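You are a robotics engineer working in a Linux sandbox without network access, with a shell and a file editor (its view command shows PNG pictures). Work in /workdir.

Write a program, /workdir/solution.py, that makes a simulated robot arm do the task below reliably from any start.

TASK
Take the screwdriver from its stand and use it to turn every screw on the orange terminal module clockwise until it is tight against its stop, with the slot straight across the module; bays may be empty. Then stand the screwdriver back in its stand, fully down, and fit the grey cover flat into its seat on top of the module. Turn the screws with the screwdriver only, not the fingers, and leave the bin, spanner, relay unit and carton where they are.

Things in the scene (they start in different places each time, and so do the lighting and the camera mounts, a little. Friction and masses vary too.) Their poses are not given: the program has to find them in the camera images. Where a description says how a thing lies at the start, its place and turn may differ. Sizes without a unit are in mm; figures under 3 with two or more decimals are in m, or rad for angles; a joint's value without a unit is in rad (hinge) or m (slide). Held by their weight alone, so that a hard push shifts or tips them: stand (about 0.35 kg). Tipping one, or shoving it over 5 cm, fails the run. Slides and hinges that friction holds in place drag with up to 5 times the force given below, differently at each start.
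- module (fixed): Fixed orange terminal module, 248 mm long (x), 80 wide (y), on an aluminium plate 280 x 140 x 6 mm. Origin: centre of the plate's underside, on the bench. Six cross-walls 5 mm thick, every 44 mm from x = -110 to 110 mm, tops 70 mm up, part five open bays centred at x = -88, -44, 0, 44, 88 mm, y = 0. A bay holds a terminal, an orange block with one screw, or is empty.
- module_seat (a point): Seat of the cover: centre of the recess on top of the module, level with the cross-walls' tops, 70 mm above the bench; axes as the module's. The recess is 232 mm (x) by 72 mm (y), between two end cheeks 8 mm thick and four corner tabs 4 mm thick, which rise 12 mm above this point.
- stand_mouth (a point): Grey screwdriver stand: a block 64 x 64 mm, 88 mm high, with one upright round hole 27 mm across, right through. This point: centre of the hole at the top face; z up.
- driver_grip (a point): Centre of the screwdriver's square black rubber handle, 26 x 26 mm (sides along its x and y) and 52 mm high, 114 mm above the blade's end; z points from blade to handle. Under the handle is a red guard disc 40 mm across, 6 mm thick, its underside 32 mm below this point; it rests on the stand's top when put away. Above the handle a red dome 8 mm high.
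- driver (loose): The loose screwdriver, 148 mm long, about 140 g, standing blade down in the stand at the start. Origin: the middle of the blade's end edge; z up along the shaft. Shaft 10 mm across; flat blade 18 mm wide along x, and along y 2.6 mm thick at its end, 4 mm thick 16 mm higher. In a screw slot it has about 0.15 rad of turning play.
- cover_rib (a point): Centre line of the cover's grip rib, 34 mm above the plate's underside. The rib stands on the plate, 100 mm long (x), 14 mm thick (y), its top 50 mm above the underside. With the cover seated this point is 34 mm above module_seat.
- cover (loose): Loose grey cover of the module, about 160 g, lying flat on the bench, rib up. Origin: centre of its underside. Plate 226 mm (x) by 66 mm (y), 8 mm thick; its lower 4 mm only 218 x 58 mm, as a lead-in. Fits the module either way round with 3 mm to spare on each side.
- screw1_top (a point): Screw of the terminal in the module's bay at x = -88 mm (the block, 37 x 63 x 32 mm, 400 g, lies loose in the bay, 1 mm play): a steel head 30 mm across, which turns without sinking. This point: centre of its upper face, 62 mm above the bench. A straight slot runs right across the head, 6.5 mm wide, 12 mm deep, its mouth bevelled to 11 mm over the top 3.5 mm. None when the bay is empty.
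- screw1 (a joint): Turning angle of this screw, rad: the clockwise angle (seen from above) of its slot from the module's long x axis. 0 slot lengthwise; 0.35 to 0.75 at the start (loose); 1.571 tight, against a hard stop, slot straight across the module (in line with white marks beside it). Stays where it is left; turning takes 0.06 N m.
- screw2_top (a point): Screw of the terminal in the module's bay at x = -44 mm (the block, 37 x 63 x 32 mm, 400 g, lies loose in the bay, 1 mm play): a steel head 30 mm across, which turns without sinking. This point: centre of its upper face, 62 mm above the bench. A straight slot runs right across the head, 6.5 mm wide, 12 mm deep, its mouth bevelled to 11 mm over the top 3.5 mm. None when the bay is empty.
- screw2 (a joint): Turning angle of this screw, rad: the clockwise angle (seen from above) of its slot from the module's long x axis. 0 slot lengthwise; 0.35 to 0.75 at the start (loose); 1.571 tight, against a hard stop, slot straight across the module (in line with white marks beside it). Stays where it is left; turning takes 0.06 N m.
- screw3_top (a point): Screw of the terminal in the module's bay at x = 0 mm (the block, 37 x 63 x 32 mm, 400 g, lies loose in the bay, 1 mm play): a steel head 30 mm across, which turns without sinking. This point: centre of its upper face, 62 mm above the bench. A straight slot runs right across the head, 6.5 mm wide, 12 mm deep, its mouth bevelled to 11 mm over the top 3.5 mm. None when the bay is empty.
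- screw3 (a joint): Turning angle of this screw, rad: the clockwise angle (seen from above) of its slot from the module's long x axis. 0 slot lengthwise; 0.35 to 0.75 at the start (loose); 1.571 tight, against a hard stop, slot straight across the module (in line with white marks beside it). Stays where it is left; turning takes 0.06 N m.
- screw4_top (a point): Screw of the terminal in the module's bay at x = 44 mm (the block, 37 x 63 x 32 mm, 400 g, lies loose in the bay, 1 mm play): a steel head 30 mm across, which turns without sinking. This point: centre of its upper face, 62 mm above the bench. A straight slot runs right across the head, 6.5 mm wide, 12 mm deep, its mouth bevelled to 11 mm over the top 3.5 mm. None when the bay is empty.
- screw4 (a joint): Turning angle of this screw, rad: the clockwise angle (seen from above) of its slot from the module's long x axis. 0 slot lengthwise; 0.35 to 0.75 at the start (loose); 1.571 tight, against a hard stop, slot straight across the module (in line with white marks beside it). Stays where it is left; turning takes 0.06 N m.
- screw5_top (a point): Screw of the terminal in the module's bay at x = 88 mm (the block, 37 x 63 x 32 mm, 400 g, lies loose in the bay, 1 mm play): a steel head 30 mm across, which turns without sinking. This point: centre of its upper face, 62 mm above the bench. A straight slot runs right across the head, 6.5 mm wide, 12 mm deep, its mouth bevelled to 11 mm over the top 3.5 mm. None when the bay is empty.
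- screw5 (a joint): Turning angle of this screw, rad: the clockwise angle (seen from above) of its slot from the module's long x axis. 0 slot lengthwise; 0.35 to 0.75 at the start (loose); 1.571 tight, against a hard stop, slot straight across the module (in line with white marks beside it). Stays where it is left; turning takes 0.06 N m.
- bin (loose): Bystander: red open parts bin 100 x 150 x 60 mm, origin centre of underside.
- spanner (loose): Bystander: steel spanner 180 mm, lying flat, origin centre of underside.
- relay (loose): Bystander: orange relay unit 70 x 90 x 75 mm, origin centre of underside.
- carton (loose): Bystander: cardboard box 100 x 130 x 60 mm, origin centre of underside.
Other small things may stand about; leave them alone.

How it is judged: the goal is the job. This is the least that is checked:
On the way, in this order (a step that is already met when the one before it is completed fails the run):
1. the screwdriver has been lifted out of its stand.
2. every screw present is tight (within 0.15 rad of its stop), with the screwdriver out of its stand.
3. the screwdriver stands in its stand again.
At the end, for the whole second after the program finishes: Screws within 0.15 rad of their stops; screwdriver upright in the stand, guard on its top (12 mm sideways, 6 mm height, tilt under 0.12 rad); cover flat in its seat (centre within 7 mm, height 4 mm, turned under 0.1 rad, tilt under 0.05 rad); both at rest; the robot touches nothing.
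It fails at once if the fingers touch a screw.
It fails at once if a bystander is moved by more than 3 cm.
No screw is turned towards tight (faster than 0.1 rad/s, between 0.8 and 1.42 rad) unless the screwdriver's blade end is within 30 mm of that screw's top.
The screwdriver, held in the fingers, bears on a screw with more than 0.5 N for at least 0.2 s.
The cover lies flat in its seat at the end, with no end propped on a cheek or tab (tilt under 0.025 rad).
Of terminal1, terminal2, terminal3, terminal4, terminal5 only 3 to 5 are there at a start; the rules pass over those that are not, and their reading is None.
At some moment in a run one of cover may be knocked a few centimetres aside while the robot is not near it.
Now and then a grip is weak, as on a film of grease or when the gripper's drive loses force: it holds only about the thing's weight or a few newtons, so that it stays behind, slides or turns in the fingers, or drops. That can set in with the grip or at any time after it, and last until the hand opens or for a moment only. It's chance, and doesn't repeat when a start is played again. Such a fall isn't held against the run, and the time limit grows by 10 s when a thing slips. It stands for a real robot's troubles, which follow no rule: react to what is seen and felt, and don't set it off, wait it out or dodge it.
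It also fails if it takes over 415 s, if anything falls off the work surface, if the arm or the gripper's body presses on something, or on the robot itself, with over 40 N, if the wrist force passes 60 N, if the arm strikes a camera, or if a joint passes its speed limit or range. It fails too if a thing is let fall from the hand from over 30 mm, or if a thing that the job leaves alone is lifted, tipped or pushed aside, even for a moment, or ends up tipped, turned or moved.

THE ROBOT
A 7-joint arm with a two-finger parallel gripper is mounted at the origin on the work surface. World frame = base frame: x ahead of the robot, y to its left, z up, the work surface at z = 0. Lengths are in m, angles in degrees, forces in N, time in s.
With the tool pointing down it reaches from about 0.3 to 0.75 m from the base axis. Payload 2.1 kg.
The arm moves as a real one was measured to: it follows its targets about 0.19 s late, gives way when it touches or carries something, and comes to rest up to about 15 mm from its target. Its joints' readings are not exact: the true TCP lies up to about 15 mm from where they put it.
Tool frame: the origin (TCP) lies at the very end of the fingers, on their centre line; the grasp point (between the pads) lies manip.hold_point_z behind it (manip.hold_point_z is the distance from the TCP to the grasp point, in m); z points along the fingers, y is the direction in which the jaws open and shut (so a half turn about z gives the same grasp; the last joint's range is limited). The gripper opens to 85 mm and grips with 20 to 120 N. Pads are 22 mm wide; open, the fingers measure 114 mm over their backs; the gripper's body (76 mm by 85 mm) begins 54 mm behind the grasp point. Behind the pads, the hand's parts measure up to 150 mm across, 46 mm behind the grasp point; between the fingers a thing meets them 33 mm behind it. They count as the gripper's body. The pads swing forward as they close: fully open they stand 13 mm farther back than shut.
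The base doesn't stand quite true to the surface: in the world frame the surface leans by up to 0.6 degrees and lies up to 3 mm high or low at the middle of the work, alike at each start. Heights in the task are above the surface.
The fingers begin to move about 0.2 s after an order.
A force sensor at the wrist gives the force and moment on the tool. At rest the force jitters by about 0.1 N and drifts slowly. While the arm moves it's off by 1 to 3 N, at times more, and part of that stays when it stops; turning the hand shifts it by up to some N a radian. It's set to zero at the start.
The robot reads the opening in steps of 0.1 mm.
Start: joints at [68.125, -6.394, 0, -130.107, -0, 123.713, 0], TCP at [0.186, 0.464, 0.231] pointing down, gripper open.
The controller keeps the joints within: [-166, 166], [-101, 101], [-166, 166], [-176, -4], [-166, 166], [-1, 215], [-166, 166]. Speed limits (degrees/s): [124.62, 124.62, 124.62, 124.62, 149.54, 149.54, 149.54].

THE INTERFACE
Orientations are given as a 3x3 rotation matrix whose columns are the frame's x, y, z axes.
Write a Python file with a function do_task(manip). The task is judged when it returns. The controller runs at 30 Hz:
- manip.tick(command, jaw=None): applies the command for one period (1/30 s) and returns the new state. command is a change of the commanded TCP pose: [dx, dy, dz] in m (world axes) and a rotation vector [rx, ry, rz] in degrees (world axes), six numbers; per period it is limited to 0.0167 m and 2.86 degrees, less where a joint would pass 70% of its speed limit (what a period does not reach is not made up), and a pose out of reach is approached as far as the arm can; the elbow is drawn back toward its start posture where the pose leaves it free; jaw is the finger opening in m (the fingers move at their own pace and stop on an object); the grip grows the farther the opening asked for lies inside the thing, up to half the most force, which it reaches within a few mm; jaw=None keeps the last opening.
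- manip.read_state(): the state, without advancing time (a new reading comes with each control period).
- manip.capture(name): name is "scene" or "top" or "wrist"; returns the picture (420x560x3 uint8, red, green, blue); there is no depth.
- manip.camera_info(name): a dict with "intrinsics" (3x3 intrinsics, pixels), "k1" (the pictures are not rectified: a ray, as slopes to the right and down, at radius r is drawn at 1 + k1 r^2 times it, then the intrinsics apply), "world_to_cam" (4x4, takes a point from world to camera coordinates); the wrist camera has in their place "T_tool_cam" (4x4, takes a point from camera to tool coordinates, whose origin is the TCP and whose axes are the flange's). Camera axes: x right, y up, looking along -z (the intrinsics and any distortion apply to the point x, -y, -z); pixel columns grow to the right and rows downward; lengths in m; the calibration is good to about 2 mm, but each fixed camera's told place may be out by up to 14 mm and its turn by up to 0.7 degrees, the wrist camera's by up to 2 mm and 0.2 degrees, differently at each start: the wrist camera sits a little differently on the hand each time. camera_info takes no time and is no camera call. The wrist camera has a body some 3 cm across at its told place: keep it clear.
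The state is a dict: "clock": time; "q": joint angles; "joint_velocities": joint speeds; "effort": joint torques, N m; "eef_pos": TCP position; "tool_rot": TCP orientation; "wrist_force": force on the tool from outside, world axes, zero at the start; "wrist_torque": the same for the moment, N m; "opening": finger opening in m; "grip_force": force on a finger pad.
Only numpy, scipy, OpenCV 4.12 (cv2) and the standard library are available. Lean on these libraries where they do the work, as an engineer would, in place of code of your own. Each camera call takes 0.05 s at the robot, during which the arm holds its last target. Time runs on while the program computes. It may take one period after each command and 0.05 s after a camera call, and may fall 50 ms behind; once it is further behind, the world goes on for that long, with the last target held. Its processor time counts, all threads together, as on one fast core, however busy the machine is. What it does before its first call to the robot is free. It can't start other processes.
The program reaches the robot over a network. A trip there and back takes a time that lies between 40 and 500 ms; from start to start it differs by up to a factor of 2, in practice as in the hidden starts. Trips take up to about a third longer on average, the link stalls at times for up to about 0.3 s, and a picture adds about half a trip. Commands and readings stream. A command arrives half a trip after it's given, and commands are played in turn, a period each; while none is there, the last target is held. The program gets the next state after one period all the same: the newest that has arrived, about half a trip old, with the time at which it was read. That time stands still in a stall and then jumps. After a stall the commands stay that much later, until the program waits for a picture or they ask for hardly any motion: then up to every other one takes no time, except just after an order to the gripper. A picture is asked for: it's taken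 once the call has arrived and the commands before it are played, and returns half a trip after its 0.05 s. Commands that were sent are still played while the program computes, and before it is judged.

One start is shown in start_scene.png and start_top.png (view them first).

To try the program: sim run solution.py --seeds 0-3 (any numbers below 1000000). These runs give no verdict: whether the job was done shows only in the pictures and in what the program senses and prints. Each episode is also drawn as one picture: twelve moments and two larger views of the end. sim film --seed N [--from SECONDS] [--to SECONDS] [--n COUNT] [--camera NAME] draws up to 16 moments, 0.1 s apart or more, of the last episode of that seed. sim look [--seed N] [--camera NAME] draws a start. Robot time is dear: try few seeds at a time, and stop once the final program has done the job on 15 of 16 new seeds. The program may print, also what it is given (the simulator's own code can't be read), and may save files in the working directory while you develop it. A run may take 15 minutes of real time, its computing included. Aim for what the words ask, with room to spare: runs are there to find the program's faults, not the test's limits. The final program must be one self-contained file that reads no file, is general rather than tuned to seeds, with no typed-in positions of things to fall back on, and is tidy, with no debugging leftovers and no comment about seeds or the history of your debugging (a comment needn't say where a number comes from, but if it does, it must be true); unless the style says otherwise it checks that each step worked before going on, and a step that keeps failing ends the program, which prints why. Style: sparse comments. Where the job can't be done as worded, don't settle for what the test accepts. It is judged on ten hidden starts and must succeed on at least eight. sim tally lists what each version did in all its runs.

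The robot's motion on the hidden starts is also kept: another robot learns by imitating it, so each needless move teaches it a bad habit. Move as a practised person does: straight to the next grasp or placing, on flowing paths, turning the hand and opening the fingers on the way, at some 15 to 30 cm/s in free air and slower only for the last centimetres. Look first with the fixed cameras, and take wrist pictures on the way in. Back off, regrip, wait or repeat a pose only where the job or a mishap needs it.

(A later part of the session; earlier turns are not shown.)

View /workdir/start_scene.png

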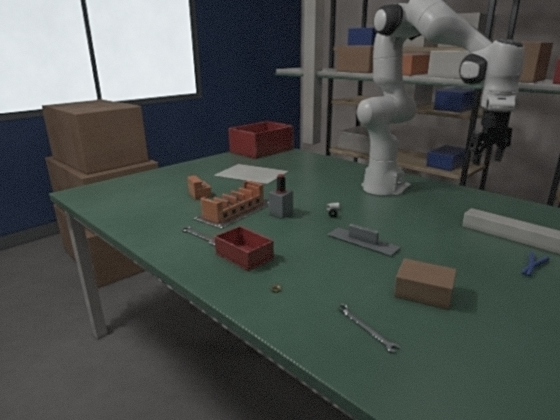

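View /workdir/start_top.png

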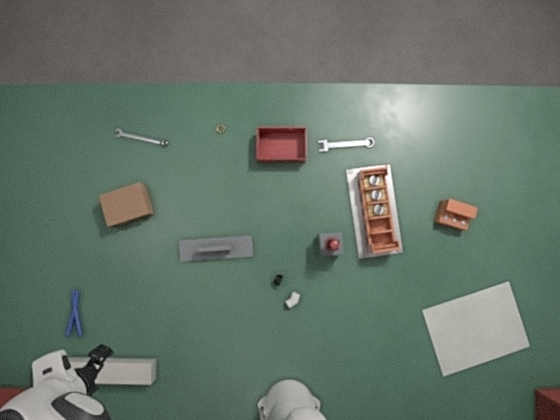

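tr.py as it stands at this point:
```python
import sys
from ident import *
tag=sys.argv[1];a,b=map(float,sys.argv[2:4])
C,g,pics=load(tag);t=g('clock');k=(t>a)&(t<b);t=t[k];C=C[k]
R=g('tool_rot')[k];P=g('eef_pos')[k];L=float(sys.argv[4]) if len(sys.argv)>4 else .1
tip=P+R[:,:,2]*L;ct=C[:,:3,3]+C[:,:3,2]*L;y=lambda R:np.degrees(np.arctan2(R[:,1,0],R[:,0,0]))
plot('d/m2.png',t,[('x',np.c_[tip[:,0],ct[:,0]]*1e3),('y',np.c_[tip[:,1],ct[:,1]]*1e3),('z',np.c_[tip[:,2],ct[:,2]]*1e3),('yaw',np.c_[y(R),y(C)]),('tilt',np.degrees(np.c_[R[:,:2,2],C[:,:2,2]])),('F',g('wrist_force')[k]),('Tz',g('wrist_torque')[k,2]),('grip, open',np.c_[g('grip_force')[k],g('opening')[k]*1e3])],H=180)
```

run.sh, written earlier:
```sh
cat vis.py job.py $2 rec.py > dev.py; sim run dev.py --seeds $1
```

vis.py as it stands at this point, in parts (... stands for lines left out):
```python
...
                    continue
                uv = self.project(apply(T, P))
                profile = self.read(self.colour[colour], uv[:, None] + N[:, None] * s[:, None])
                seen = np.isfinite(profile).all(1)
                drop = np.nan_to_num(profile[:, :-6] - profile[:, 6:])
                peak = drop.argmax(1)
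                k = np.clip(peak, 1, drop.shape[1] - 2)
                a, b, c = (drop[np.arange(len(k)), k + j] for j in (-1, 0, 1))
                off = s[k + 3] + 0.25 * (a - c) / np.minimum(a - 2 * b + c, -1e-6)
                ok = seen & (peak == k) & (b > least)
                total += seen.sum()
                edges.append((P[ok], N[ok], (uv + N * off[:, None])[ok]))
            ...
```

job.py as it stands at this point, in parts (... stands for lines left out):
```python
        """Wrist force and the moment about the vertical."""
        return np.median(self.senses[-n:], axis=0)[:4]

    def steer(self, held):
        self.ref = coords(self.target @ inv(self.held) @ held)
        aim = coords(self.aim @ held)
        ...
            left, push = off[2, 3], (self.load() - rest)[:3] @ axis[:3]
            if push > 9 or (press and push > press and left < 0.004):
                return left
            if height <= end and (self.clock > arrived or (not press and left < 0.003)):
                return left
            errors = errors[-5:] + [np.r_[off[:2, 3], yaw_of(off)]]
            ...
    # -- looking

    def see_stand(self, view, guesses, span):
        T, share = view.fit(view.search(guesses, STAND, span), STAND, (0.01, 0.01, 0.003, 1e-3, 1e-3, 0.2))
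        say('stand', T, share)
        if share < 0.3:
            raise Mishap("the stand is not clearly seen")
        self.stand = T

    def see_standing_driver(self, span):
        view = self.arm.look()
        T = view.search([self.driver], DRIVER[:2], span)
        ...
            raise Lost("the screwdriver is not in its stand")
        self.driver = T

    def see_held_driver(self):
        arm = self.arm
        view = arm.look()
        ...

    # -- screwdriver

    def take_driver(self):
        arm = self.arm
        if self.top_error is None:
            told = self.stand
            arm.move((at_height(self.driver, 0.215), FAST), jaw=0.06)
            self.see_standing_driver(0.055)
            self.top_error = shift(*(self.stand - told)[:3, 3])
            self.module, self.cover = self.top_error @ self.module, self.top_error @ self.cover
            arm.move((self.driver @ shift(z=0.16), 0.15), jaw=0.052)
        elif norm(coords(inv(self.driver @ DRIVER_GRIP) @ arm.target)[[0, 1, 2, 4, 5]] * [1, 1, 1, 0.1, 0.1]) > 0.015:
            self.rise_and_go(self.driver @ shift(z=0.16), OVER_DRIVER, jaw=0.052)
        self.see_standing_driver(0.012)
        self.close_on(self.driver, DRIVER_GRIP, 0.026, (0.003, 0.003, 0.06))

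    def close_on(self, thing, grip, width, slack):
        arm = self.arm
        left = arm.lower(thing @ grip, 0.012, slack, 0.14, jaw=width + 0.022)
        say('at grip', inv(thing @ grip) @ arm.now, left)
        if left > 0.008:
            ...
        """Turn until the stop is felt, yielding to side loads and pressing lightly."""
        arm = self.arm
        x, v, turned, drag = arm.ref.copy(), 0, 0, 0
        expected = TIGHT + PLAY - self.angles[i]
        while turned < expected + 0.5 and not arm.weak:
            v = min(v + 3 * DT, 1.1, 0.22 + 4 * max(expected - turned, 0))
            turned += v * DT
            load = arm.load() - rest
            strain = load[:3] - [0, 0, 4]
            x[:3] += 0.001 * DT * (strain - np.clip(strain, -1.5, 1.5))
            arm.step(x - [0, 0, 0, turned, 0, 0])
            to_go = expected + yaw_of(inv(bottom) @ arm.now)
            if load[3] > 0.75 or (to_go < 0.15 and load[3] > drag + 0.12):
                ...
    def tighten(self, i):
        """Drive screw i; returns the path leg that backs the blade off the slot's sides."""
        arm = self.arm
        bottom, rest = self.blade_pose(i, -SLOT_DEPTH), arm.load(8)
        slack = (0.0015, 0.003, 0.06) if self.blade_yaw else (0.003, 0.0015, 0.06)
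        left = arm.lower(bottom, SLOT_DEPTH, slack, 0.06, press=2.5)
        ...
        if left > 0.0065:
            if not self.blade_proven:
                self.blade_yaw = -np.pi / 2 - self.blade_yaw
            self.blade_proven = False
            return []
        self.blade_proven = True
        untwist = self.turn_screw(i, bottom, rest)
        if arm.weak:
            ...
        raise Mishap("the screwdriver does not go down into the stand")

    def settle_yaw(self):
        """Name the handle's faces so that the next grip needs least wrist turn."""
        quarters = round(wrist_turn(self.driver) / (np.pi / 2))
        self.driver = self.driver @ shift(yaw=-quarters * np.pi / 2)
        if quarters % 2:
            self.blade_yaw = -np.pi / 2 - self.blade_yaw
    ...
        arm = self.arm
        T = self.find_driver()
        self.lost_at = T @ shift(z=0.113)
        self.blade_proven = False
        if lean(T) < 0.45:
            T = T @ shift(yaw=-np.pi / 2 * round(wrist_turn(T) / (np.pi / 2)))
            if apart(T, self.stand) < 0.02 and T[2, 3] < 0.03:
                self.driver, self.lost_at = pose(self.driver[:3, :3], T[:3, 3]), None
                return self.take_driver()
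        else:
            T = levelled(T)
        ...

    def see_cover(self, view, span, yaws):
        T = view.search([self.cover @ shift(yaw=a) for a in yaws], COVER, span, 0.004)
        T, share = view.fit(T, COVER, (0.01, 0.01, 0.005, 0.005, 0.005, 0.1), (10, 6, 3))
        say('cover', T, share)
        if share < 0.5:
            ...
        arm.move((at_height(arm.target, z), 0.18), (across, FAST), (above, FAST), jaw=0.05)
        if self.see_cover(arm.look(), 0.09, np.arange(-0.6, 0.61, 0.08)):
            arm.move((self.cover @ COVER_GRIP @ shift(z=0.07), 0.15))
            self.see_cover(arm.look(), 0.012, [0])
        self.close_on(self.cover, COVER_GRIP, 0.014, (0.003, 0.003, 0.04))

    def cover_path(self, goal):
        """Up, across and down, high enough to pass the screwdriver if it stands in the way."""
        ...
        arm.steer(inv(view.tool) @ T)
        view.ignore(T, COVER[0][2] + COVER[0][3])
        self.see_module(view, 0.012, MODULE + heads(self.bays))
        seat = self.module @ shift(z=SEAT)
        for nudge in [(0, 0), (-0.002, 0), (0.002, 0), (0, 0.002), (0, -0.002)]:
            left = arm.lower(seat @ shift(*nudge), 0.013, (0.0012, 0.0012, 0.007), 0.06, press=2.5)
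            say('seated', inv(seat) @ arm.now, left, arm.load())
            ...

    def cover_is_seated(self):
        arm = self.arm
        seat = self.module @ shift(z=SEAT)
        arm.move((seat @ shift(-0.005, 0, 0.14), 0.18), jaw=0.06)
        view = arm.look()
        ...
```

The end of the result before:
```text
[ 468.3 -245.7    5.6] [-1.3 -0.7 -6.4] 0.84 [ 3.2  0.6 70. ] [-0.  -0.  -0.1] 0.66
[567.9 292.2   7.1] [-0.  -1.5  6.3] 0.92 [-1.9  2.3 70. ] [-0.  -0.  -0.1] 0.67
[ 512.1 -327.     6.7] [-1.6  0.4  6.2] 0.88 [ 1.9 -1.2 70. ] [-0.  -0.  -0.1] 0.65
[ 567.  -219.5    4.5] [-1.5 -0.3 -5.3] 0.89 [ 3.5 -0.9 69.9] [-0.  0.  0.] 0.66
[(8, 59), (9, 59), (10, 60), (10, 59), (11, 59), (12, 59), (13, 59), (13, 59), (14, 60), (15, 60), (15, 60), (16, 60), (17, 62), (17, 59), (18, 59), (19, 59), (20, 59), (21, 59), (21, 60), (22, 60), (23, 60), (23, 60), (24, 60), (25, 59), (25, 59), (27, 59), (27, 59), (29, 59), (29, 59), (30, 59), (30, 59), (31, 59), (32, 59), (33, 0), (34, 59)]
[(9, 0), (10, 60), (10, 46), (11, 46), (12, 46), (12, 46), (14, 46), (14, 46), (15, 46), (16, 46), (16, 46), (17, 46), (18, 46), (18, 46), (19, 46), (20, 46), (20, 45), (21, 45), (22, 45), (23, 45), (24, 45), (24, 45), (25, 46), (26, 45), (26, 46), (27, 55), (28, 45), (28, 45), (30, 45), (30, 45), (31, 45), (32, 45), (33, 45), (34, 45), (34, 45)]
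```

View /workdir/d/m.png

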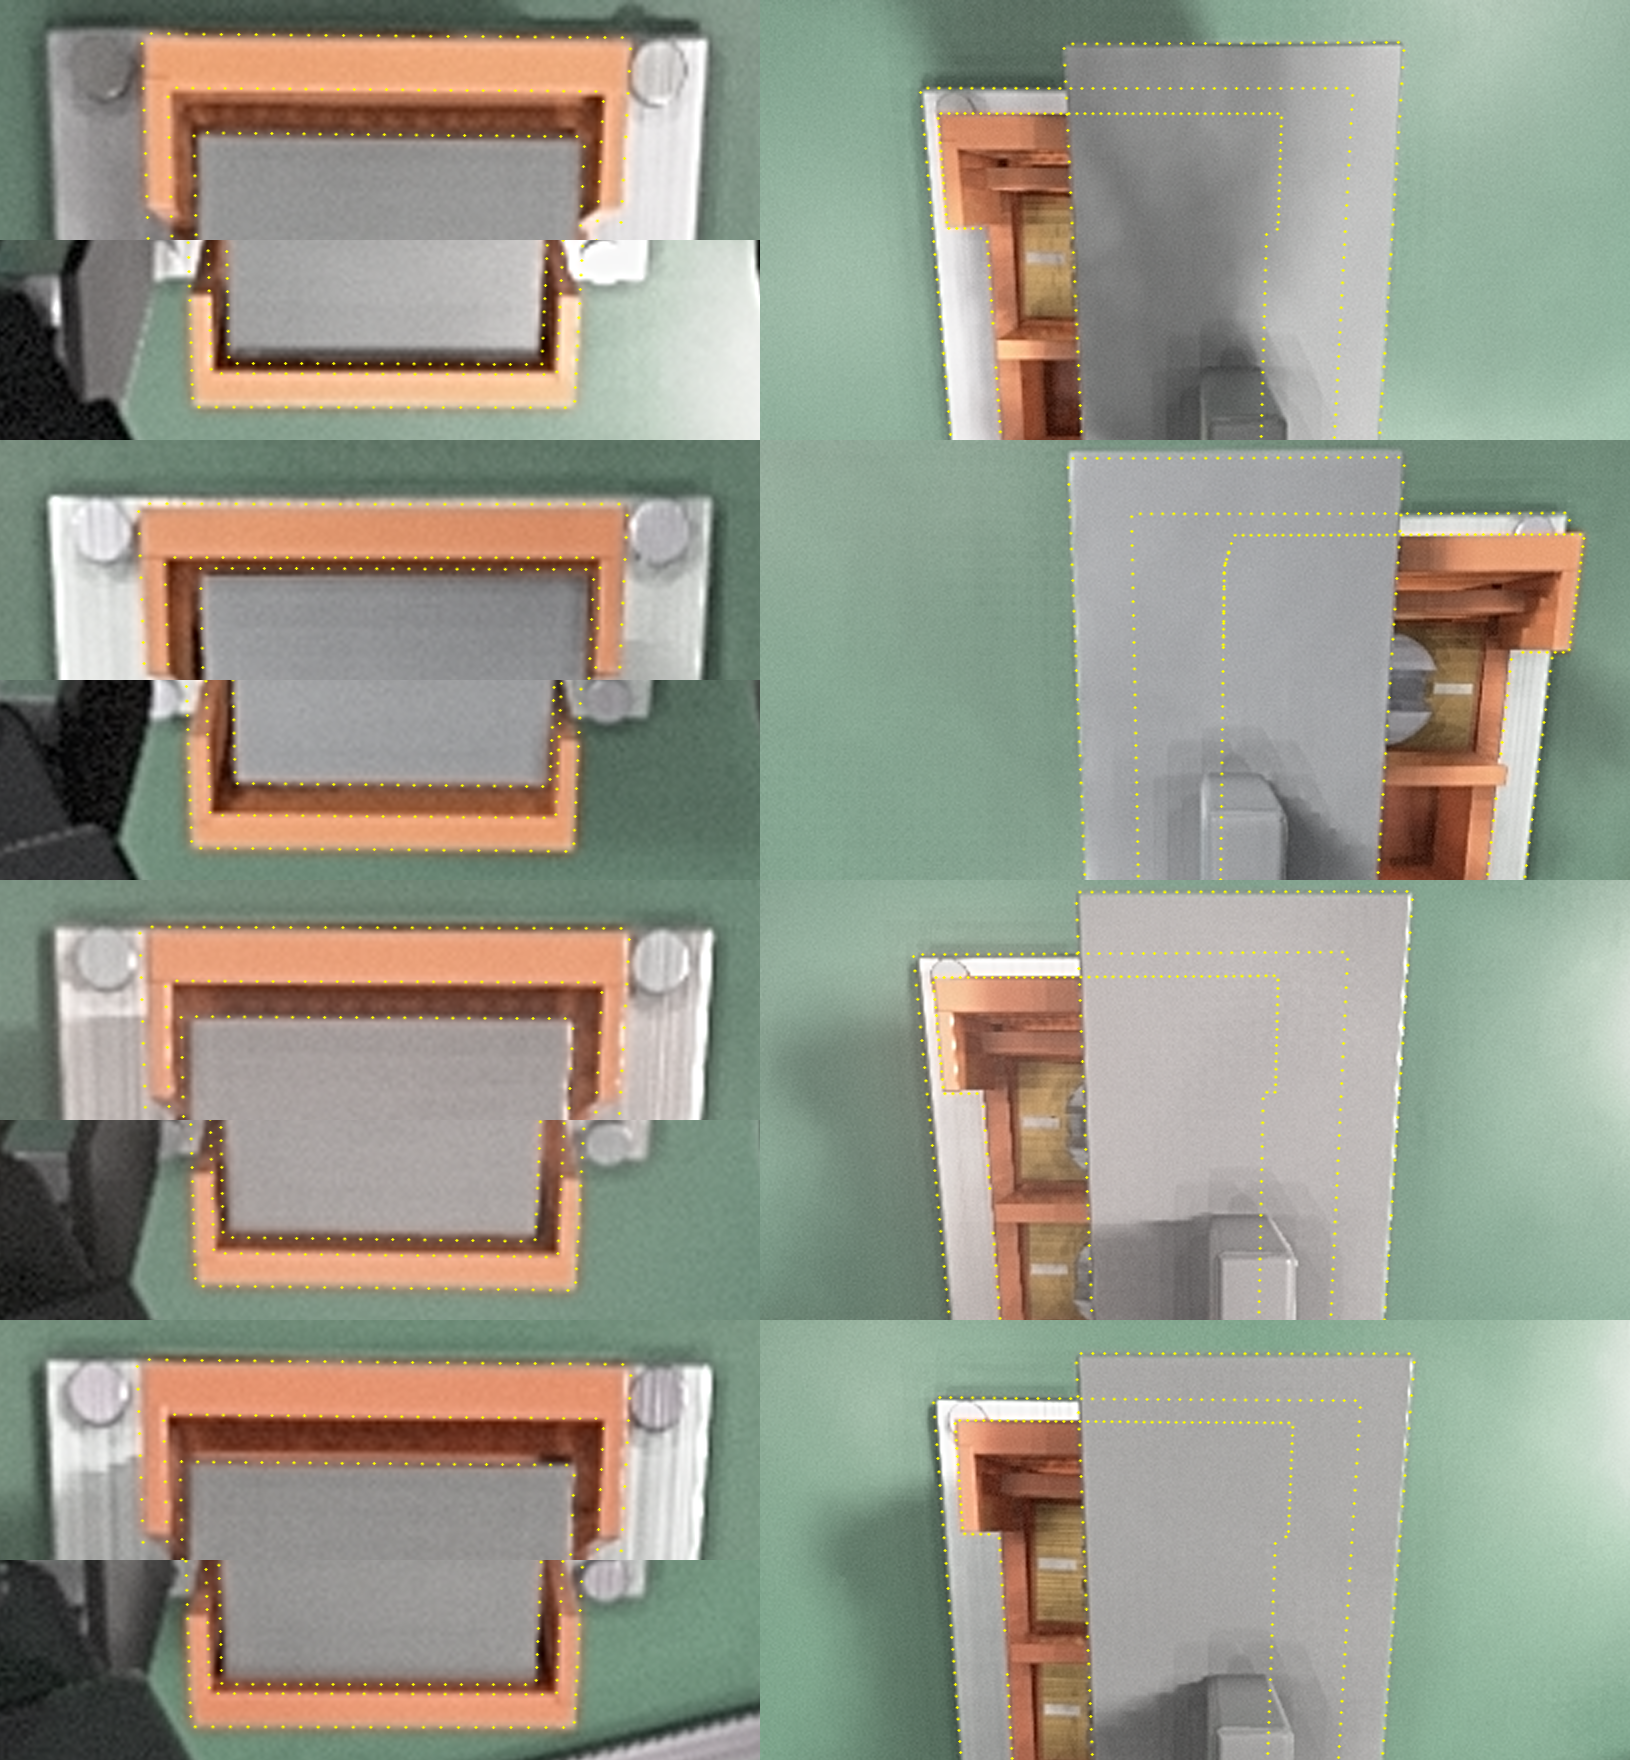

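```bash
cd /workdir; python3 tr.py 1752 50.3 53.4 0.024
```

View /workdir/d/m2.png

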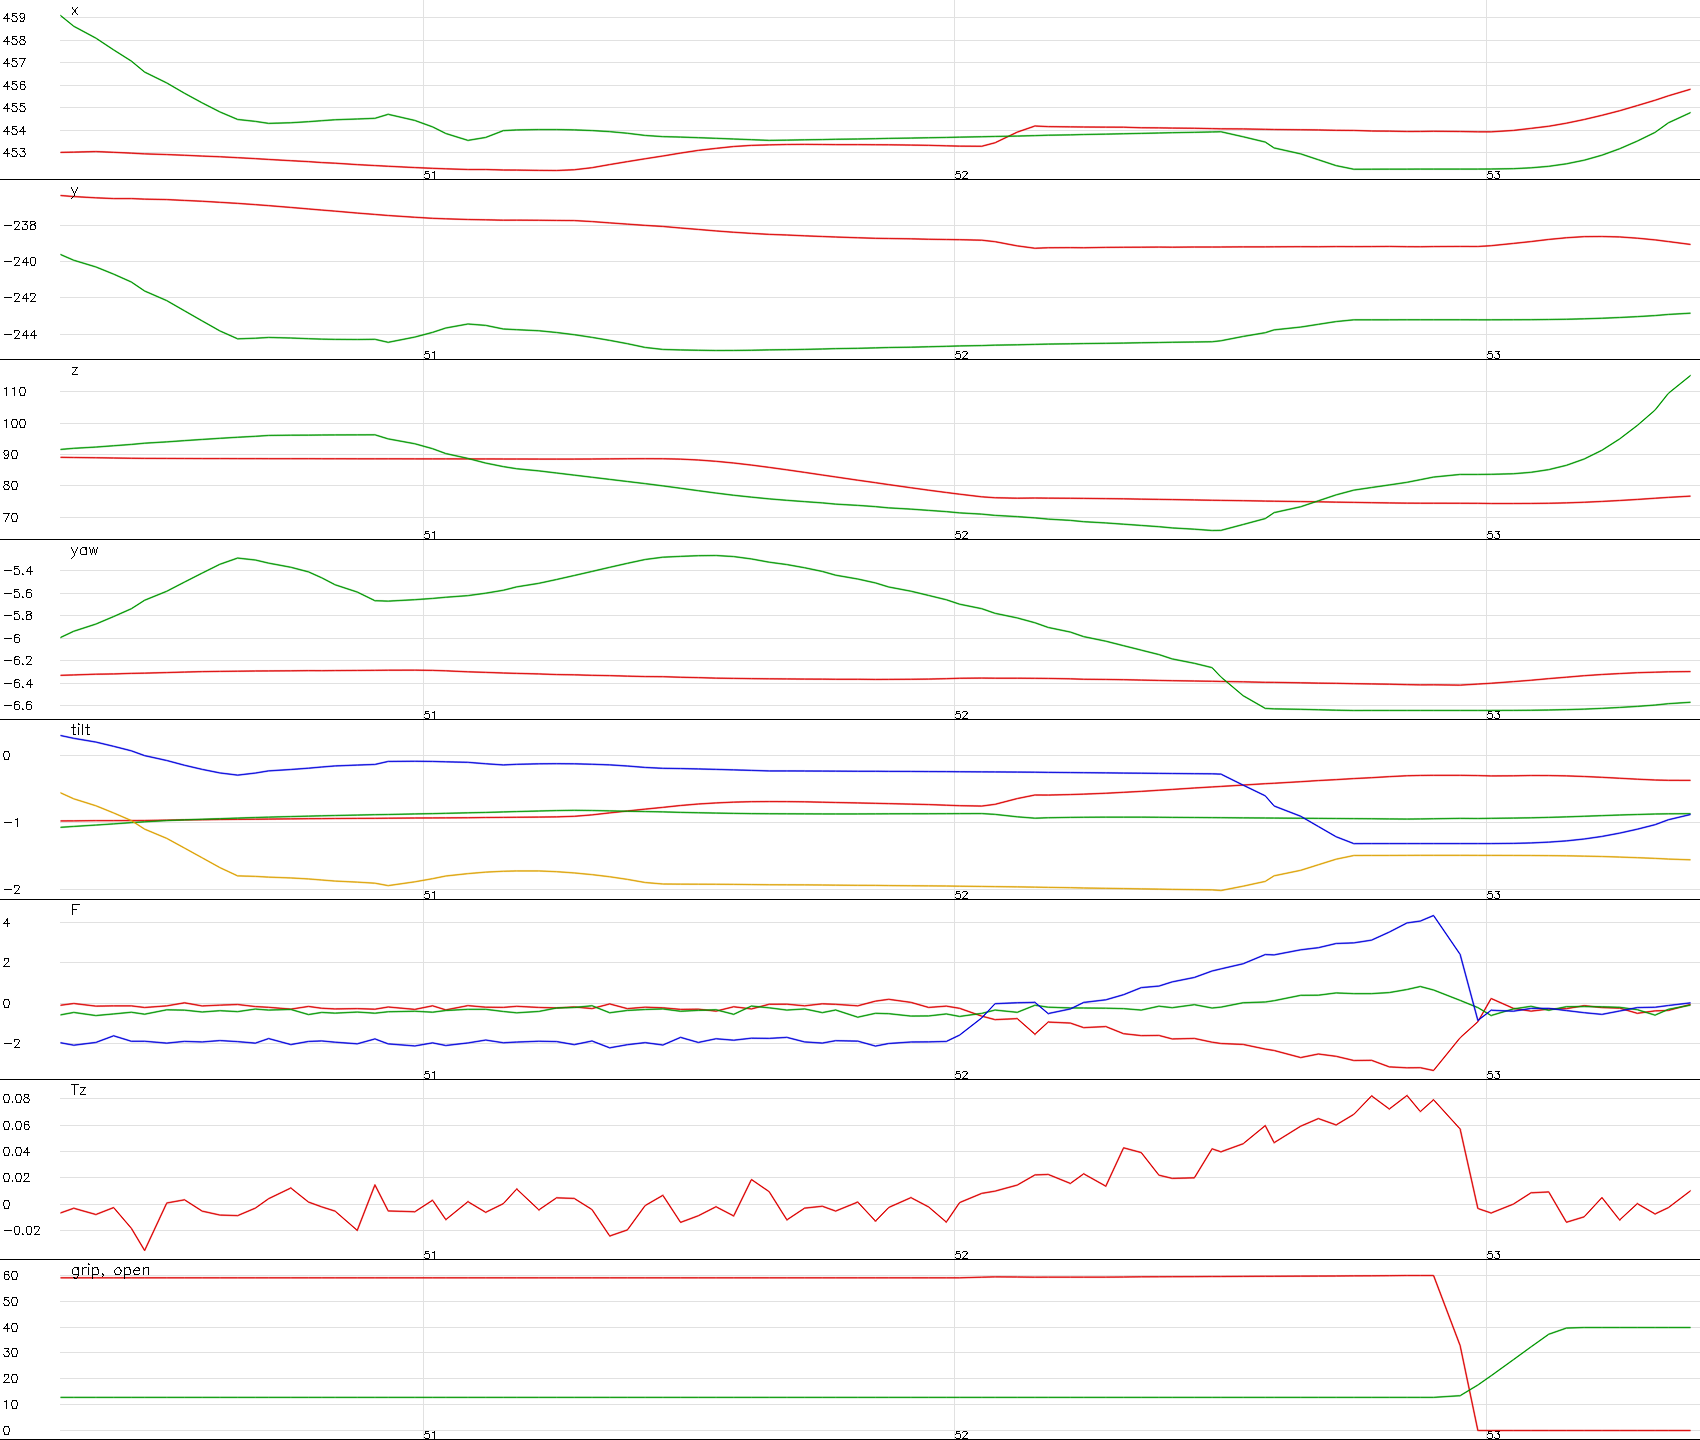

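```bash
cd /workdir; python3 - <<'E'
s=open('vis.py').read()
s=s.replace('''                seen = np.isfinite(profile).all(1)
''','''                seen = np.isfinite(profile[:, abs(s) <= 3]).all(1)
''').replace("ok = seen & (peak == k) & (b > least)","ok = seen & (peak == k) & (b > least) & (a * c > 0)")
open('vis.py','w').write(s)
s=open('job.py').read()
s=s.replace('''    def steer(self, held):''','''    def plumb(self, T):
        """A level thing looks tilted by the wrist's reading error, which a descent does not follow."""
        return shift(*(self.now[2, 3] - T[2, 3]) * T[:2, 2]) @ T

    def steer(self, held):''')
s=s.replace("bottom, rest = self.blade_pose(i, -SLOT_DEPTH), arm.load(8)","bottom, rest = arm.plumb(self.blade_pose(i, -SLOT_DEPTH)), arm.load(8)")
s=s.replace("        seat = self.module @ shift(z=SEAT)\n        for nudge","        seat = arm.plumb(self.module @ shift(z=SEAT))\n        for nudge")
s=s.replace('''            self.see_cover(arm.look(), 0.012, [0])
        self.close_on''','''            self.see_cover(arm.look(), 0.012, [0])
        self.cover = arm.plumb(self.cover @ COVER_GRIP) @ inv(COVER_GRIP) if lean(self.cover) < 0.05 else self.cover
        self.close_on''').replace("(0.01, 0.01, 0.005, 0.005, 0.005, 0.1), (10, 6, 3))","(0.01, 0.01, 0.003, 0.015, 0.03, 0.1), (10, 6, 3))")
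s=s.replace('''            strain = load[:3] - [0, 0, 4]
            x[:3] += 0.001 * DT * (strain - np.clip(strain, -1.5, 1.5))
''','''            strain = load[:3] - [0, 0, 3]
            x[:3] += 0.001 * DT * (strain - np.clip(strain, -1.2, 1.2))
            x[2] += 0.2 * excess
            excess *= 0.8
''').replace('''        expected = TIGHT + PLAY - self.angles[i]
''','''        expected, excess = TIGHT + PLAY - self.angles[i], max(arm.now[2, 3] - 0.003 - x[2], 0)
''')
a=s.index("    def see_standing_driver");b=s.index("    def see_held_driver")
s=s[:a]+'''    def see_standing_driver(self, span, yaws):
        """yaws: turns from the screwdriver's last pose to try; None if its turn is not known."""
        view = self.arm.look()
        T = view.search([self.driver], DRIVER[:2], span)
        view.ignore(T, [GUARD, HANDLE, DOME])
        under = shift(*(T - self.stand)[:2, 3]) @ self.stand
        self.see_stand(view, [under @ shift(yaw=a) for a in yaws], 0.01)
        view.covered[:] = 0
        if self.top_error is None:
            T = pose(self.stand[:3, :3], T[:3, 3])
        T = at_height(T, self.stand[2, 3] - GUARD_UNDER)
        T = view.search([T @ shift(yaw=a) for a in yaws], DRIVER, 0.006)
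        T, share = view.fit(T, DRIVER, (0.005, 0.005, 0.001, 1e-4, 1e-4, np.ptp(yaws) / 8 + 0.03), (5, 4, 3))
        say('driver', T, share)
        if share < 0.3:
            raise Lost("the screwdriver is not in its stand")
        self.driver = T

'''.replace('''        """yaws: turns from the screwdriver's last pose to try; None if its turn is not known."""\n''','')+s[b:]
s=s.replace("(0.01, 0.01, 0.003, 1e-3, 1e-3, 0.2)","(0.01, 0.01, 0.003, 1e-4, 1e-4, 0.2)")
a=s.index("    def take_driver");b=s.index("    def close_on")
s=s[:a]+'''    def take_driver(self):
        arm = self.arm
        if self.top_error is None:
            told = self.stand
            arm.move((at_height(self.driver, 0.215), FAST), jaw=0.06)
            self.see_standing_driver(0.055, QUARTER)
            self.top_error = shift(*(self.stand - told)[:3, 3])
            self.module, self.cover = self.top_error @ self.module, self.top_error @ self.cover
            arm.move((self.driver @ shift(z=0.16), 0.15), jaw=0.052)
        elif apart(self.driver, arm.target) < 0.015 and lean(inv(self.driver) @ arm.target) < 0.3:
            arm.move((self.driver @ shift(z=0.13), 0.1), jaw=0.055)
        else:
            self.rise_and_go(self.driver @ shift(z=0.16), OVER_DRIVER, jaw=0.052)
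        self.see_standing_driver(0.012, [0] if self.yaw_known else QUARTER)
        self.close_on(self.driver, DRIVER_GRIP, 0.026, (0.003, 0.003, 0.06))

'''+s[b:]
s=s.replace("self.see_standing_driver(0.012, [0] if self.yaw_known else QUARTER)","self.see_standing_driver(0.012, [0])")
s=s.replace('''                self.driver, self.lost_at = pose(self.driver[:3, :3], T[:3, 3]), None
                return self.take_driver()''','''                self.driver, self.lost_at = at_height(shift(*T[:3, 3], yaw_of(T)), self.driver[2, 3]), None
                self.see_standing_driver(0.012, QUARTER)
                return self.take_driver()''')
s=s.replace("        self.blade_proven = False\n        if lean(T) < 0.45:\n            T = T @ shift(yaw=-np.pi / 2 * round(wrist_turn(T) / (np.pi / 2)))","        self.blade_proven = False\n        if lean(T) < 0.45:\n            T = T @ shift(yaw=-np.pi / 2 * round(wrist_turn(T) / (np.pi / 2)))")
s=s.replace('''        quarters = round(wrist_turn(self.driver) / (np.pi / 2))
''','''        quarters = round(wrist_turn(self.driver) / (np.pi / 2)) if abs(wrist_turn(self.driver)) > 1.2 else 0
''').replace('"""Name the handle\'s faces so that the next grip needs least wrist turn."""','"""Rename the handle\'s faces if the next grip would need much wrist turn."""')
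s=s.replace("            if height <= end and (self.clock > arrived or (not press and left < 0.003)):","            if height <= end and norm(aside) < 0.002 and (self.clock > arrived or (not press and left < 0.003)):")
open('job.py','w').write(s)
E
cat > hook1.py <<'E'
_n={}
def HOOK(r,c,jaw):
    st=r.m.read_state();k=int(abs(r.pics[0][2]['world_to_cam'][0][3])*1e6)
    if st['grip_force']>30 and 't0' not in _n: _n['t0']=st['clock']
    if 't0' in _n and st['clock']>_n['t0']+[1.1,1.35,1.6,2.2][k%4]:
        _n['c']=_n.get('c',0)+1
        if _n['c']==1: print('HOOK drop',st['clock'])
        if _n['c']<=5: return c,0.034
        if _n['c']==6: return c,0.015
    return c,jaw
E
sh run.sh 10-13 hook1.py
```

```text
seed 10: ran (111.45 s, 1.42 s of it while the program computed)
  peaks (forces smoothed over 0.04 s; joint_speed as a share of its limit): {'wrist_N': 12.69, 'joint_speed': 0.57}
  printed:
      0.5 survey [0, 1, 2, 3] {0: 0.56, 1: 0.4, 2: 0.38, 3: 0.42} 0.5533 [592.4 223.2] [655. -55.] [ 478.4 -254.9]
      4.7 stand [666.4 -70.4  94.3][-0.  -0.   1.4] 1
      4.7 driver [667.2 -69.9  12. ][ -0.   -0.  -15.6] 0.625
      6.2 stand [665.8 -72.3  94.2][ 0.  -0.   1.3] 1
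      6.2 driver [666.6 -71.8  11.5][ -0.   -0.  -15.1] 0.5984
      8.1 at grip [-0.4 -0.3  2.1][-0.1  0.   0.1] 0.002055
    HOOK drop 10.1917
    11 s, screws: it slipped out of the fingers
     13.7 fallen [624.2  39.3   7.8][-46.1 -55.8 -80.4] 0.9253
     17.0 fallen again [622.4  38.9  15.2][-51.5 -56.1 -73.7] 0.7158 0.8
     18.9 at grip [ 0.6 -0.2  3. ][-0.1  0.3  0. ] 0.002952
     23.3 held [ 77.4   0.1 -66.5][  0.  -44.9  -0.3] 0.4425 58.72
     23.3 stand [655.6 -82.5  94.3][ 0.  -0.   0.6] 0.4
     28.4 stowed [-1.   0.3 -6.1][-0.   0.2 -0.1] -0.006116 [-0.2  0.3  1.4  0.1]
    29 s, screws: gripping the screwdriver afresh
     32.1 stand [664.3 -76.3  93.5][ 0.  -0.   1.6] 1
     32.1 driver [666.5 -81.2  10.8][ -0.  -0. -37.] 0.5574
     34.1 at grip [ 0.2 -0.4  2.6][ 0.  -0.1  0.2] 0.002587
     38.5 held [  -2.7    0.1 -102.7][-0.1 -1.  -0. ] 0.6686 58.55
     38.6 module [609.2 211.8   4.8][ 0.  -1.  -8.2] 0.703
     38.6 angles [56. 40. 38. 42.]
     40.9 in slot [ 0.9 -0.8  1.4][-0.1 -0.1 -0.1] 0.001393 [-0.4  0.3  1.8 -0. ]
     43.0 turned [-3.5 -1.4  1.5][ -0.4   0.4 -76.7] 0.1148 0.2025 [-0.8 -1.8  3.5 40.7]
     45.8 held [  -2.5    0.1 -102.7][-0.1 -1.1 -0.1] 0.6857 59.81
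     45.8 module [608.6 213.1   6.2][ 0.1 -1.5 -7.6] 0.6148
     45.8 angles [160.  42.  38.  42.]
     48.1 in slot [ 0.7  0.6 -0. ][ 0.  -0.1  0. ] -4.904e-05 [-0.6 -0.4  1.   0. ]
     50.3 turned [-1.6 -1.7 -0.1][ -0.4   0.2 -84.6] 0.1087 0.147 [-1.  -0.6  4.5 33.8]
     53.2 held [  -2.6    0.2 -102.7][-0.1 -1.  -0. ] 0.6686 59.81
     53.2 module [608.9 212.9   5.5][ 0.3 -1.5 -7.3] 0.5197
     53.2 angles [162. 162.  42.  42.]
     55.6 in slot [-0.1 -0.5 -0.4][ 0.  -0.1 -0.2] -0.000358 [-0.6 -0.4  0.7  0. ]
     57.9 turned [-3.3 -2.2 -0.4][ -0.2   0.4 -86.8] 0.1454 0.3291 [-1.3 -1.5  4.3 49.4]
     60.8 held [  -2.6    0.3 -102.8][-0.1 -1.   0. ] 0.6534 59.97
     60.8 module [608.7 211.4   3.5][-0.3 -1.8 -7.7] 0.5479
     60.8 angles [158. 160. 162.  46.]
     63.1 in slot [0.4 0.2 0.4][ 0.1 -0.1  0. ] 0.0003909 [-0.5 -0.1  1.2 -0. ]
     65.2 turned [-2.  -2.9  0.5][ -0.6   0.1 -81.8] 0.102 0.1093 [-1.2 -1.2  4.3 30.3]
     67.0 held [  -2.9    0.2 -102.4][-0.1 -1.   0. ] 0.642 59.93
     67.1 module [609.7 205.8   2.1][-0.7 -1.8 -8.3] 0.9487
     67.2 angles [160. 160. 160. 160.]
     67.7 cover again [ 512.2 -189.     0.1][-0.  0. 67.]
     70.2 held [  -3.3   -0.2 -102.1][-0.2 -0.9  0.1] 0.6743 59.93
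     70.2 stand [664.8 -74.9  93.4][ 0.  -0.   1.4] 1
     73.9 stowed [ 0.3  0.3 -0.3][ 0. -0.  0.] -0.0003332 [-0.4  0.1  1.1  0. ]
     77.7 cover [ 520.3 -206.1    5.4][-1.   0.8 67.9] 1
     80.2 at grip [ 1.  -0.9  4.3][-0.1 -0.2  0. ] 0.004302
     85.0 held cover [-1.4 -0.1 -3. ][-0.  -2.8  0.2] 0.8101 60.74
     85.0 module [607.  212.5   2.3][-0.9 -1.5 -8.1] 0.8276
     89.6 seated [3.  0.7 7. ][ 0.2 -0.7  0.1] 0.007049 [-3.8 -1.2  7.5  0. ]
     94.0 seated [-1.   0.5  7.5][ 0.1 -0.3  0. ] 0.007472 [-3.8 -1.3  7.7  0. ]
     98.4 seated [3.  0.6 7.5][ 0.2 -0.4  0.1] 0.007478 [-5.2 -1.7  8.9  0. ]
    102.3 seated [ 2.9  3.8 13.7][ 0.5 -0.8  0.1] 0.01373 [-3.8 -0.9  7.6 -0.1]
    107.6 seated [ 2.2 -0.4  5. ][ 0.3 -0.8 -0. ] 0.00499 [-4.2 -0.3  8.   0. ]
    109.9 module [609.8 208.5   4.4][-0.6 -1.4 -8.3] 0.9365
    110.0 final [2.4 1.8 0. ][ 0.  -0.  -0.1] 0.6508
    Done: screws tight, screwdriver in its stand, cover seated.
    log 3657
seed 11: ran (55.61 s, 1.76 s of it while the program computed)
  peaks (forces smoothed over 0.04 s; joint_speed as a share of its limit): {'wrist_N': 3.64, 'joint_speed': 0.64}
  printed:
      0.6 survey [0, 1, 2] {0: 0.42, 1: 0.68, 2: 0.44} 0.6117 [561.2 157.5] [665. -15.] [ 579.5 -278.9]
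      4.6 stand [694.6 -19.   94.9][-0.  -0.   3.1] 0.6528
      4.6 driver [694.7 -18.4  12. ][-0.  -0.  12.6] 0.7238
      6.2 stand [685.3 -22.7  94.5][-0.  -0.   3.8] 0.7416
      6.2 driver [694.  -21.   12.1][-0.  -0.  13.4] 0.6016
      8.1 at grip [-0.5 -0.1  2.6][-0.   0.1  0.1] 0.00261
    HOOK drop 11.0667
     12.2 held [ -21.3    2.7 -132.2][0.  8.7 0.2] 0.3176 0
     12.2 module [595.3 149.9   5.1][  0.1  -0.2 -11. ] 0.641
     12.2 angles [42. 68. 44.]
    12 s, screws: the screwdriver is slipping in the fingers
    12 s, screws: it slipped out of the fingers
     15.1 fallen [504.8 193.5  60. ][-96.8 -69.6 -72.5] 0.8769
     17.9 fallen again [498.9 197.3  58.9][-64.8  90.8  47.3] 0.7228 -1.86
     19.9 at grip [-0.2  0.2  2.1][ 0.2 -0.2  0. ] 0.002143
     21.0 lay [412.8 211.8  25.1][-38.1 -84.  -38.1] 0
     30.9 fallen [422.  221.9  11.5][-36.1 -79.8 -37.9] 0.9557
     34.5 fallen again [422.9 224.1  16.6][-35.4 -81.5 -37.3] 0.4167 0.8
     37.6 at grip [0.8 0.2 2.5][-0.1  0.1 -0.2] 0.002492
     43.6 held [ 90.3   2.2 -53.7][  0.1 -57.    0.1] 0.3873 58.83
     43.6 stand [708.1 -45.4  94.3][-0.  -0.  13.2] 0.2
    43 s, screws: the stand is not clearly seen
     45.2 held [ 90.8   2.3 -53.4][  0.2 -57.3   0.2] 0.3371 58.83
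     45.2 stand [705.3  -2.7  94.5][-0.  -0.   3.8] 0
    45 s, screws: the stand is not clearly seen
     46.7 held [ 90.5   2.2 -53.3][  0.2 -57.3   0.2] 0.3409 58.83
     46.7 stand [665.3 -42.7  94.5][-0.  -0.   3.8] 0
    47 s, screws: the stand is not clearly seen
     48.1 held [ 90.5   2.2 -53.2][  0.2 -57.3   0.2] 0.3466 58.83
     48.1 stand [665.3 -42.7  94.5][-0.  -0.   3.8] 0
    48 s, screws: the stand is not clearly seen
     49.6 held [ 90.5   2.2 -53.2][  0.1 -57.3   0.3] 0.3466 58.83
     49.6 stand [665.3 -42.7  94.5][-0.  -0.   3.8] 0
    50 s, screws: the stand is not clearly seen
     51.1 held [ 90.5   2.2 -53.2][  0.1 -57.2   0.3] 0.3523 58.83
     51.1 stand [665.3 -42.7  94.5][-0.  -0.   3.8] 0
    51 s, screws: the stand is not clearly seen
     52.6 held [ 90.5   2.2 -53.2][  0.1 -57.2   0.4] 0.3466 58.83
     52.6 stand [665.3 -42.7  94.5][-0.  -0.   3.8] 0
    53 s, screws: the stand is not clearly seen
     54.1 held [ 90.6   2.2 -53.3][  0.1 -57.3   0.4] 0.3466 58.83
     54.1 stand [665.3 -42.7  94.5][-0.  -0.   3.8] 0
    54 s, screws: the stand is not clearly seen
    Stopped: screws: too many mishaps
    log 2067
seed 12: ran (132.87 s, 2.15 s of it while the program computed)
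  peaks (forces smoothed over 0.04 s; joint_speed as a share of its limit): {'wrist_N': 17.09, 'joint_speed': 0.62}
  printed:
      0.6 survey [0, 1, 3] {0: 0.7, 1: 0.38, 3: 0.42} 0.5617 [ 587.2 -144.4] [615.  35.] [508.8 217. ]
      4.2 stand [629.4  18.6  94.5][-0.  -0.  -9.6] 1
      4.2 driver [630.2  18.7  12.4][ -0.  -0. -13.] 0.7429
      5.7 stand [629.3  16.8  95.2][-0.  -0.  -9.4] 1
      5.7 driver [629.8  17.   12.8][ -0.   -0.  -11.9] 0.7099
      7.5 at grip [-0.3 -0.4  2.4][-0.1  0.1  0.1] 0.002372
    HOOK drop 9.5583
    10 s, screws: it slipped out of the fingers
     12.7 fallen [537.  -51.1  59.4][ 59.3 -52.1  40.8] 1.019
     15.7 fallen again [532.5 -47.6  61.6][ 49.  -64.8  62.1] 0.4949 1.342
     18.0 at grip [ 0.4 -0.4  3.3][-0.1 -0.  -0. ] 0.003263
     19.1 lay [ 409.  -174.4   26.8][ 40.7 -83.2  40.7] 0
     28.3 fallen [ 416.1 -178.9   19.7][ 35.1 -83.5  37.3] 0.9524
     31.8 fallen again [ 402.7 -171.9   28.3][ 40.4 -90.2  36.3] 0.734 0.8
     34.1 at grip [1.7 0.2 2.4][0.  0.1 0.1] 0.002383
     39.5 held [ 82.5   1.4 -73.3][ -0.1 -47.4  -0. ] 0.2848 58.96
     39.5 stand [630.1  19.7  95.1][-0.  -0.  -8.5] 0.9667
     43.0 stowed [-4.7 -3.3 80.7][-0.6  0.7 -0.1] 0.08072 [-2.2  0.5  7.4 -0.3]
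     47.1 stowed [ 1.2 -2.2 80.7][-0.2  0.8  0.2] 0.08074 [-2.7  0.5  7.7 -0.4]
     50.9 stowed [-6.4 -2.6 80.8][-0.4  0.6  0.4] 0.08078 [-1.8  1.1  7.7 -0.2]
     54.9 stowed [-1.5  2.5 80.8][-0.3  0.5  0.3] 0.08075 [-2.7  0.4  8.  -0.3]
     58.8 stowed [-3.5 -9.3 80.6][-0.4  1.   0.6] 0.08059 [-1.5  1.1  7.9 -0.1]
    60 s, screws: the screwdriver does not go down into the stand
     62.2 held [ 64.6   1.2 -90.2][ -0.1 -37.1  -0.1] 0.4295 59.34
     62.2 stand [624.3  18.   95. ][-0.  -0.  -9.2] 0.7
     65.6 stowed [-2.5 -2.4 81.3][-0.3  0.5  0.1] 0.08129 [-3.   0.7  7.9 -0.3]
     71.2 stowed [2.1 0.6 0. ][0.2 0.3 0.2] 4.436e-05 [-1.6  0.5  1.7 -0.2]
    72 s, screws: gripping the screwdriver afresh
     74.9 stand [620.   13.9  92.9][-0.  -0.  -8.9] 1
     74.9 driver [623.8  12.5  11.9][-0.   0.  32.8] 0.5
     76.9 at grip [ 0.1 -1.   3. ][-0.3  0.1  0. ] 0.002979
     80.4 held [  -2.6    0.2 -101.7][-0.4  0.8  0.1] 0.5 58.87
     80.5 module [ 592.6 -172.6    9.8][-0.6 -0.5 -7.6] 0.7664
     80.5 angles [66. 38. 42.]
     83.3 in slot [ 0.7 -1.3 -3.8][-0.2  0.   0.9] -0.003825 [-0.9  1.   2.4  0. ]
     85.5 turned [-1.3 -0.9 -2.8][  0.2   0.2 -72.5] 0.1567 0.2139 [-0.6  1.5  3.3 37.4]
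     88.4 held [  -2.8    0.  -102.1][-0.6  1.   0.1] 0.5112 59.1
     88.4 module [ 592.9 -171.9    2.5][-1.  -0.3 -7.1] 0.5493
     88.4 angles [162.  38.  42.]
     91.0 in slot [0.4 1.6 3.1][ 0.3 -0.1  0.1] 0.003119 [-1.3  0.6  2.3  0. ]
     93.4 turned [-3.4  0.4  4.2][ -0.2   0.4 -88. ] 0.1301 0.1179 [ 0.1 -0.2  1.8 27.5]
     96.1 held [  -2.8   -0.1 -102.1][-0.7  1.   0.2] 0.5506 59.11
     96.2 module [ 592.3 -171.9    2.3][-1.6 -0.1 -7.1] 0.6217
     96.2 angles [160. 160.  42.]
     98.5 in slot [-0.6  0.5  3.5][0. 0. 0.] 0.003525 [-0.9  0.1  1.7  0. ]
    101.2 turned [-2.6  0.4  4.4][ -0.2   0.3 -87.8] 0.2114 0.2755 [ 1.6 -0.2  0.3 43. ]
    103.2 held [  -2.    -0.1 -102. ][-0.6  0.6  0.2] 0.4637 59.09
    103.3 module [ 591.6 -173.3    5.3][-1.8 -0.2 -8. ] 0.8415
    103.3 angles [160. 160. 162.]
    103.9 cover again [529.6 246.3   0.1][  0.    0.  -42.5]
    105.9 held [  -3.    -0.2 -102. ][-0.6  1.   0.2] 0.5393 59.15
    105.9 stand [619.8   9.9  93.1][-0.  -0.  -9.2] 1
    110.1 stowed [-0.2 -1.5  2. ][-0.2  0.1  0. ] 0.001974 [-1.1  0.2  1.4  0. ]
    113.6 cover [542.  222.2   8.1][ -0.7  -1.3 -42.9] 0.9742
    116.0 at grip [ 0.1 -0.4  7.5][ 0.3  0.2 -0. ] 0.007519
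    120.6 held cover [-4.   0.9 -5.5][ 0.  -1.7  0.1] 0.8537 62.19
    120.6 module [ 596.2 -169.5    5.5][-1.6 -0.6 -7.5] 0.84
    124.8 seated [2.6 1.1 6.7][ 0.5 -0.5  0. ] 0.006675 [-5.   0.9  7.6 -0. ]
    129.0 seated [-3.3 -0.1  1.2][-0.4  0.1 -0. ] 0.001222 [-0.7  0.4  0.5  0. ]
    131.3 module [ 591.5 -173.     6.2][-1.9 -0.6 -7.9] 0.9387
    131.3 final [ 1.9  0.5 -0. ][-0.  -0.   0.1] 0.6166
    Done: screws tight, screwdriver in its stand, cover seated.
    log 5777
seed 13: ran (90.74 s, 1.36 s of it while the program computed)
  peaks (forces smoothed over 0.04 s; joint_speed as a share of its limit): {'wrist_N': 11.22, 'joint_speed': 0.45}
  printed:
      0.6 survey [1, 2, 3, 4] {1: 0.64, 2: 0.48, 3: 0.38, 4: 0.74} 0.5867 [ 557.5 -268.8] [555. 105.] [480.5 220.6]
      4.0 stand [552.7  91.1  94.1][-0.  -0.  -9.6] 1
      4.0 driver [553.1  91.7  11.2][ -0.   -0.  -64.8] 0.6214
      6.2 stand [553.6  87.5  94.4][  0.   -0.  -10.2] 0.9877
      6.2 driver [553.4  87.1  12.1][  0.   -0.  -65.6] 0.5349
      8.2 at grip [ 0.2 -0.9  2.7][-0.1  0.   0.1] 0.002677
    9 s, screws: the fingers got no firm grip
    HOOK drop 10.3417
     11.1 stand [552.8  87.7  94.1][ 0.  -0.  -9.7] 0.9556
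     11.1 driver [556.   88.8  11.6][  0.   -0.  -66.1] 0.4667
     13.0 at grip [ 0.1 -1.   2.2][-0. -0. -0.] 0.002199
    14 s, screws: the fingers got no firm grip
     15.7 stand [552.9  87.7  94. ][ 0.  -0.  -9.7] 0.9101
     15.7 driver [556.9  89.6  11.6][  0.   -0.  -66.6] 0.4636
     17.6 at grip [-0.  -0.6  2.4][-0. -0.  0.] 0.002441
    19 s, screws: the fingers got no firm grip
     20.3 stand [553.2  87.9  94. ][ 0.  -0.  -9.7] 0.9444
     20.3 driver [556.8  89.7  11.4][  0.   -0.  -65.9] 0.6233
     22.3 at grip [-0.2  0.1  5.3][ 0.  -0.  -0.1] 0.005335
     27.2 held [ -0.2   2.2 -99.2][-0.2 -0.4  0. ] 0.4835 58.91
     27.2 module [ 549.7 -293.1    5.4][-0.7 -0.8 -5.6] 0.9502
     27.2 angles [66. 48. 38. 74.]
     30.6 in slot [ 2.5  1.  12.1][ 0.2 -0.5 -0. ] 0.01211 [-0.7  1.1  8.  -0. ]
     33.5 held [  0.    2.1 -98.9][-0.2 -0.5  0.2] 0.5659 58.92
     33.6 module [ 544.2 -291.8    6.8][-1.1 -0.8 -5.1] 0.601
     33.6 angles [66. 48. 38. 74.]
     36.3 in slot [ 0.5 -0.7 -0.5][-0.1 -0.1 -0.1] -0.0005409 [-0.   0.4  1.8  0. ]
     38.6 turned [ 1.3 -2.9 -0.4][ -0.4  -0.3 -74.3] 0.1787 0.2736 [ 0.1  0.8  2.1 46.2]
     41.6 held [ -0.1   2.3 -99.3][-0.1 -0.4  0.3] 0.55 58.99
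     41.6 module [ 544.1 -293.7    5.8][-1.4 -0.7 -5.1] 0.5655
     41.6 angles [160.  48.  38.  74.]
     44.3 in slot [ 0.5 -0.6 -0.4][-0.1 -0.1  0. ] -0.0004339 [-0.2  0.3  1.5  0. ]
     46.6 turned [ 0.9 -2.8 -0.3][ -0.4  -0.2 -83.6] 0.1574 0.1935 [-0.   1.   2.9 38.5]
     49.6 held [  0.    2.2 -99.3][-0.2 -0.4  0.4] 0.5249 58.99
     49.6 module [ 544.5 -294.     5. ][-1.7 -0.4 -5.2] 0.5576
     49.6 angles [160. 160.  38.  74.]
     52.2 in slot [-0.3 -0.7  0.2][-0.1  0.1  0.1] 0.0001726 [-0.3  0.5  1.5  0. ]
     54.5 turned [-1.  -2.3  0.4][ -0.5  -0.  -87.6] 0.1301 0.08349 [-0.1  0.6  2.9 26. ]
     57.1 held [  0.3   2.1 -98.7][-0.2 -0.7  0.4] 0.4973 65.88
     57.2 module [ 545.3 -294.5    4. ][-1.6 -0.4 -5.1] 0.6216
     57.2 angles [160. 160. 160.  74.]
     59.5 in slot [-1.1 -0.8  1.6][-0.1  0.1 -0. ] 0.001639 [-0.5  0.7  1.8  0. ]
     61.5 turned [-0.8 -2.1  1.9][ -0.3  -0.1 -67.1] 0.1287 0.08077 [ 0.5 -0.3  2.2 27.2]
     63.4 held [  0.6   2.5 -98.9][ 0.  -0.8  0.4] 0.5301 65.86
     63.4 module [ 545.5 -294.4    4.3][-1.6 -0.5 -5.9] 0.8849
     63.5 angles [160. 160. 160. 162.]
     64.1 cover again [497.6 181.7   0.2][ 0.  -0.  47.9]
     67.2 held [  0.2   2.3 -99.1][-0.1 -0.6  0.5] 0.5525 65.9
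     67.2 stand [556.4  84.7  94.7][ 0.  -0.  -9.9] 1
     71.7 stowed [ 0.   0.4 -0.4][-0.   0.  -0.1] -0.0003953 [ 0.3  0.2  0.6 -0. ]
     75.8 cover [491.7 165.7   6.6][ 0.1 -0.4 48.4] 0.9949
     78.2 at grip [0.3 3.1 4.8][0.1 0.  0.3] 0.004813
     83.3 held cover [-1.7  2.1 -4.6][-0.  -0.7 -0. ] 0.95 59.68
     83.4 module [ 547.  -289.5    4.8][-1.  -0.8 -5.4] 0.9583
     86.8 seated [ 1.4 -0.2  0.4][ 0.1 -0.2  0.2] 0.0003645 [-0.5  1.2  1.5 -0. ]
     89.1 module [ 544.8 -293.3    5.7][-1.4 -0.4 -5.9] 0.8818
     89.2 final [ 2.9 -0.7 -0. ][-0.  -0.   0.5] 0.8421
    Done: screws tight, screwdriver in its stand, cover seated.
    log 6017
seed 10 drawn, picture: /workdir/pics/film_33_10.png
seed 11 drawn, picture: /workdir/pics/film_33_11.png
seed 12 drawn, picture: /workdir/pics/film_33_12.png
seed 13 drawn, picture: /workdir/pics/film_33_13.png
4 run
```

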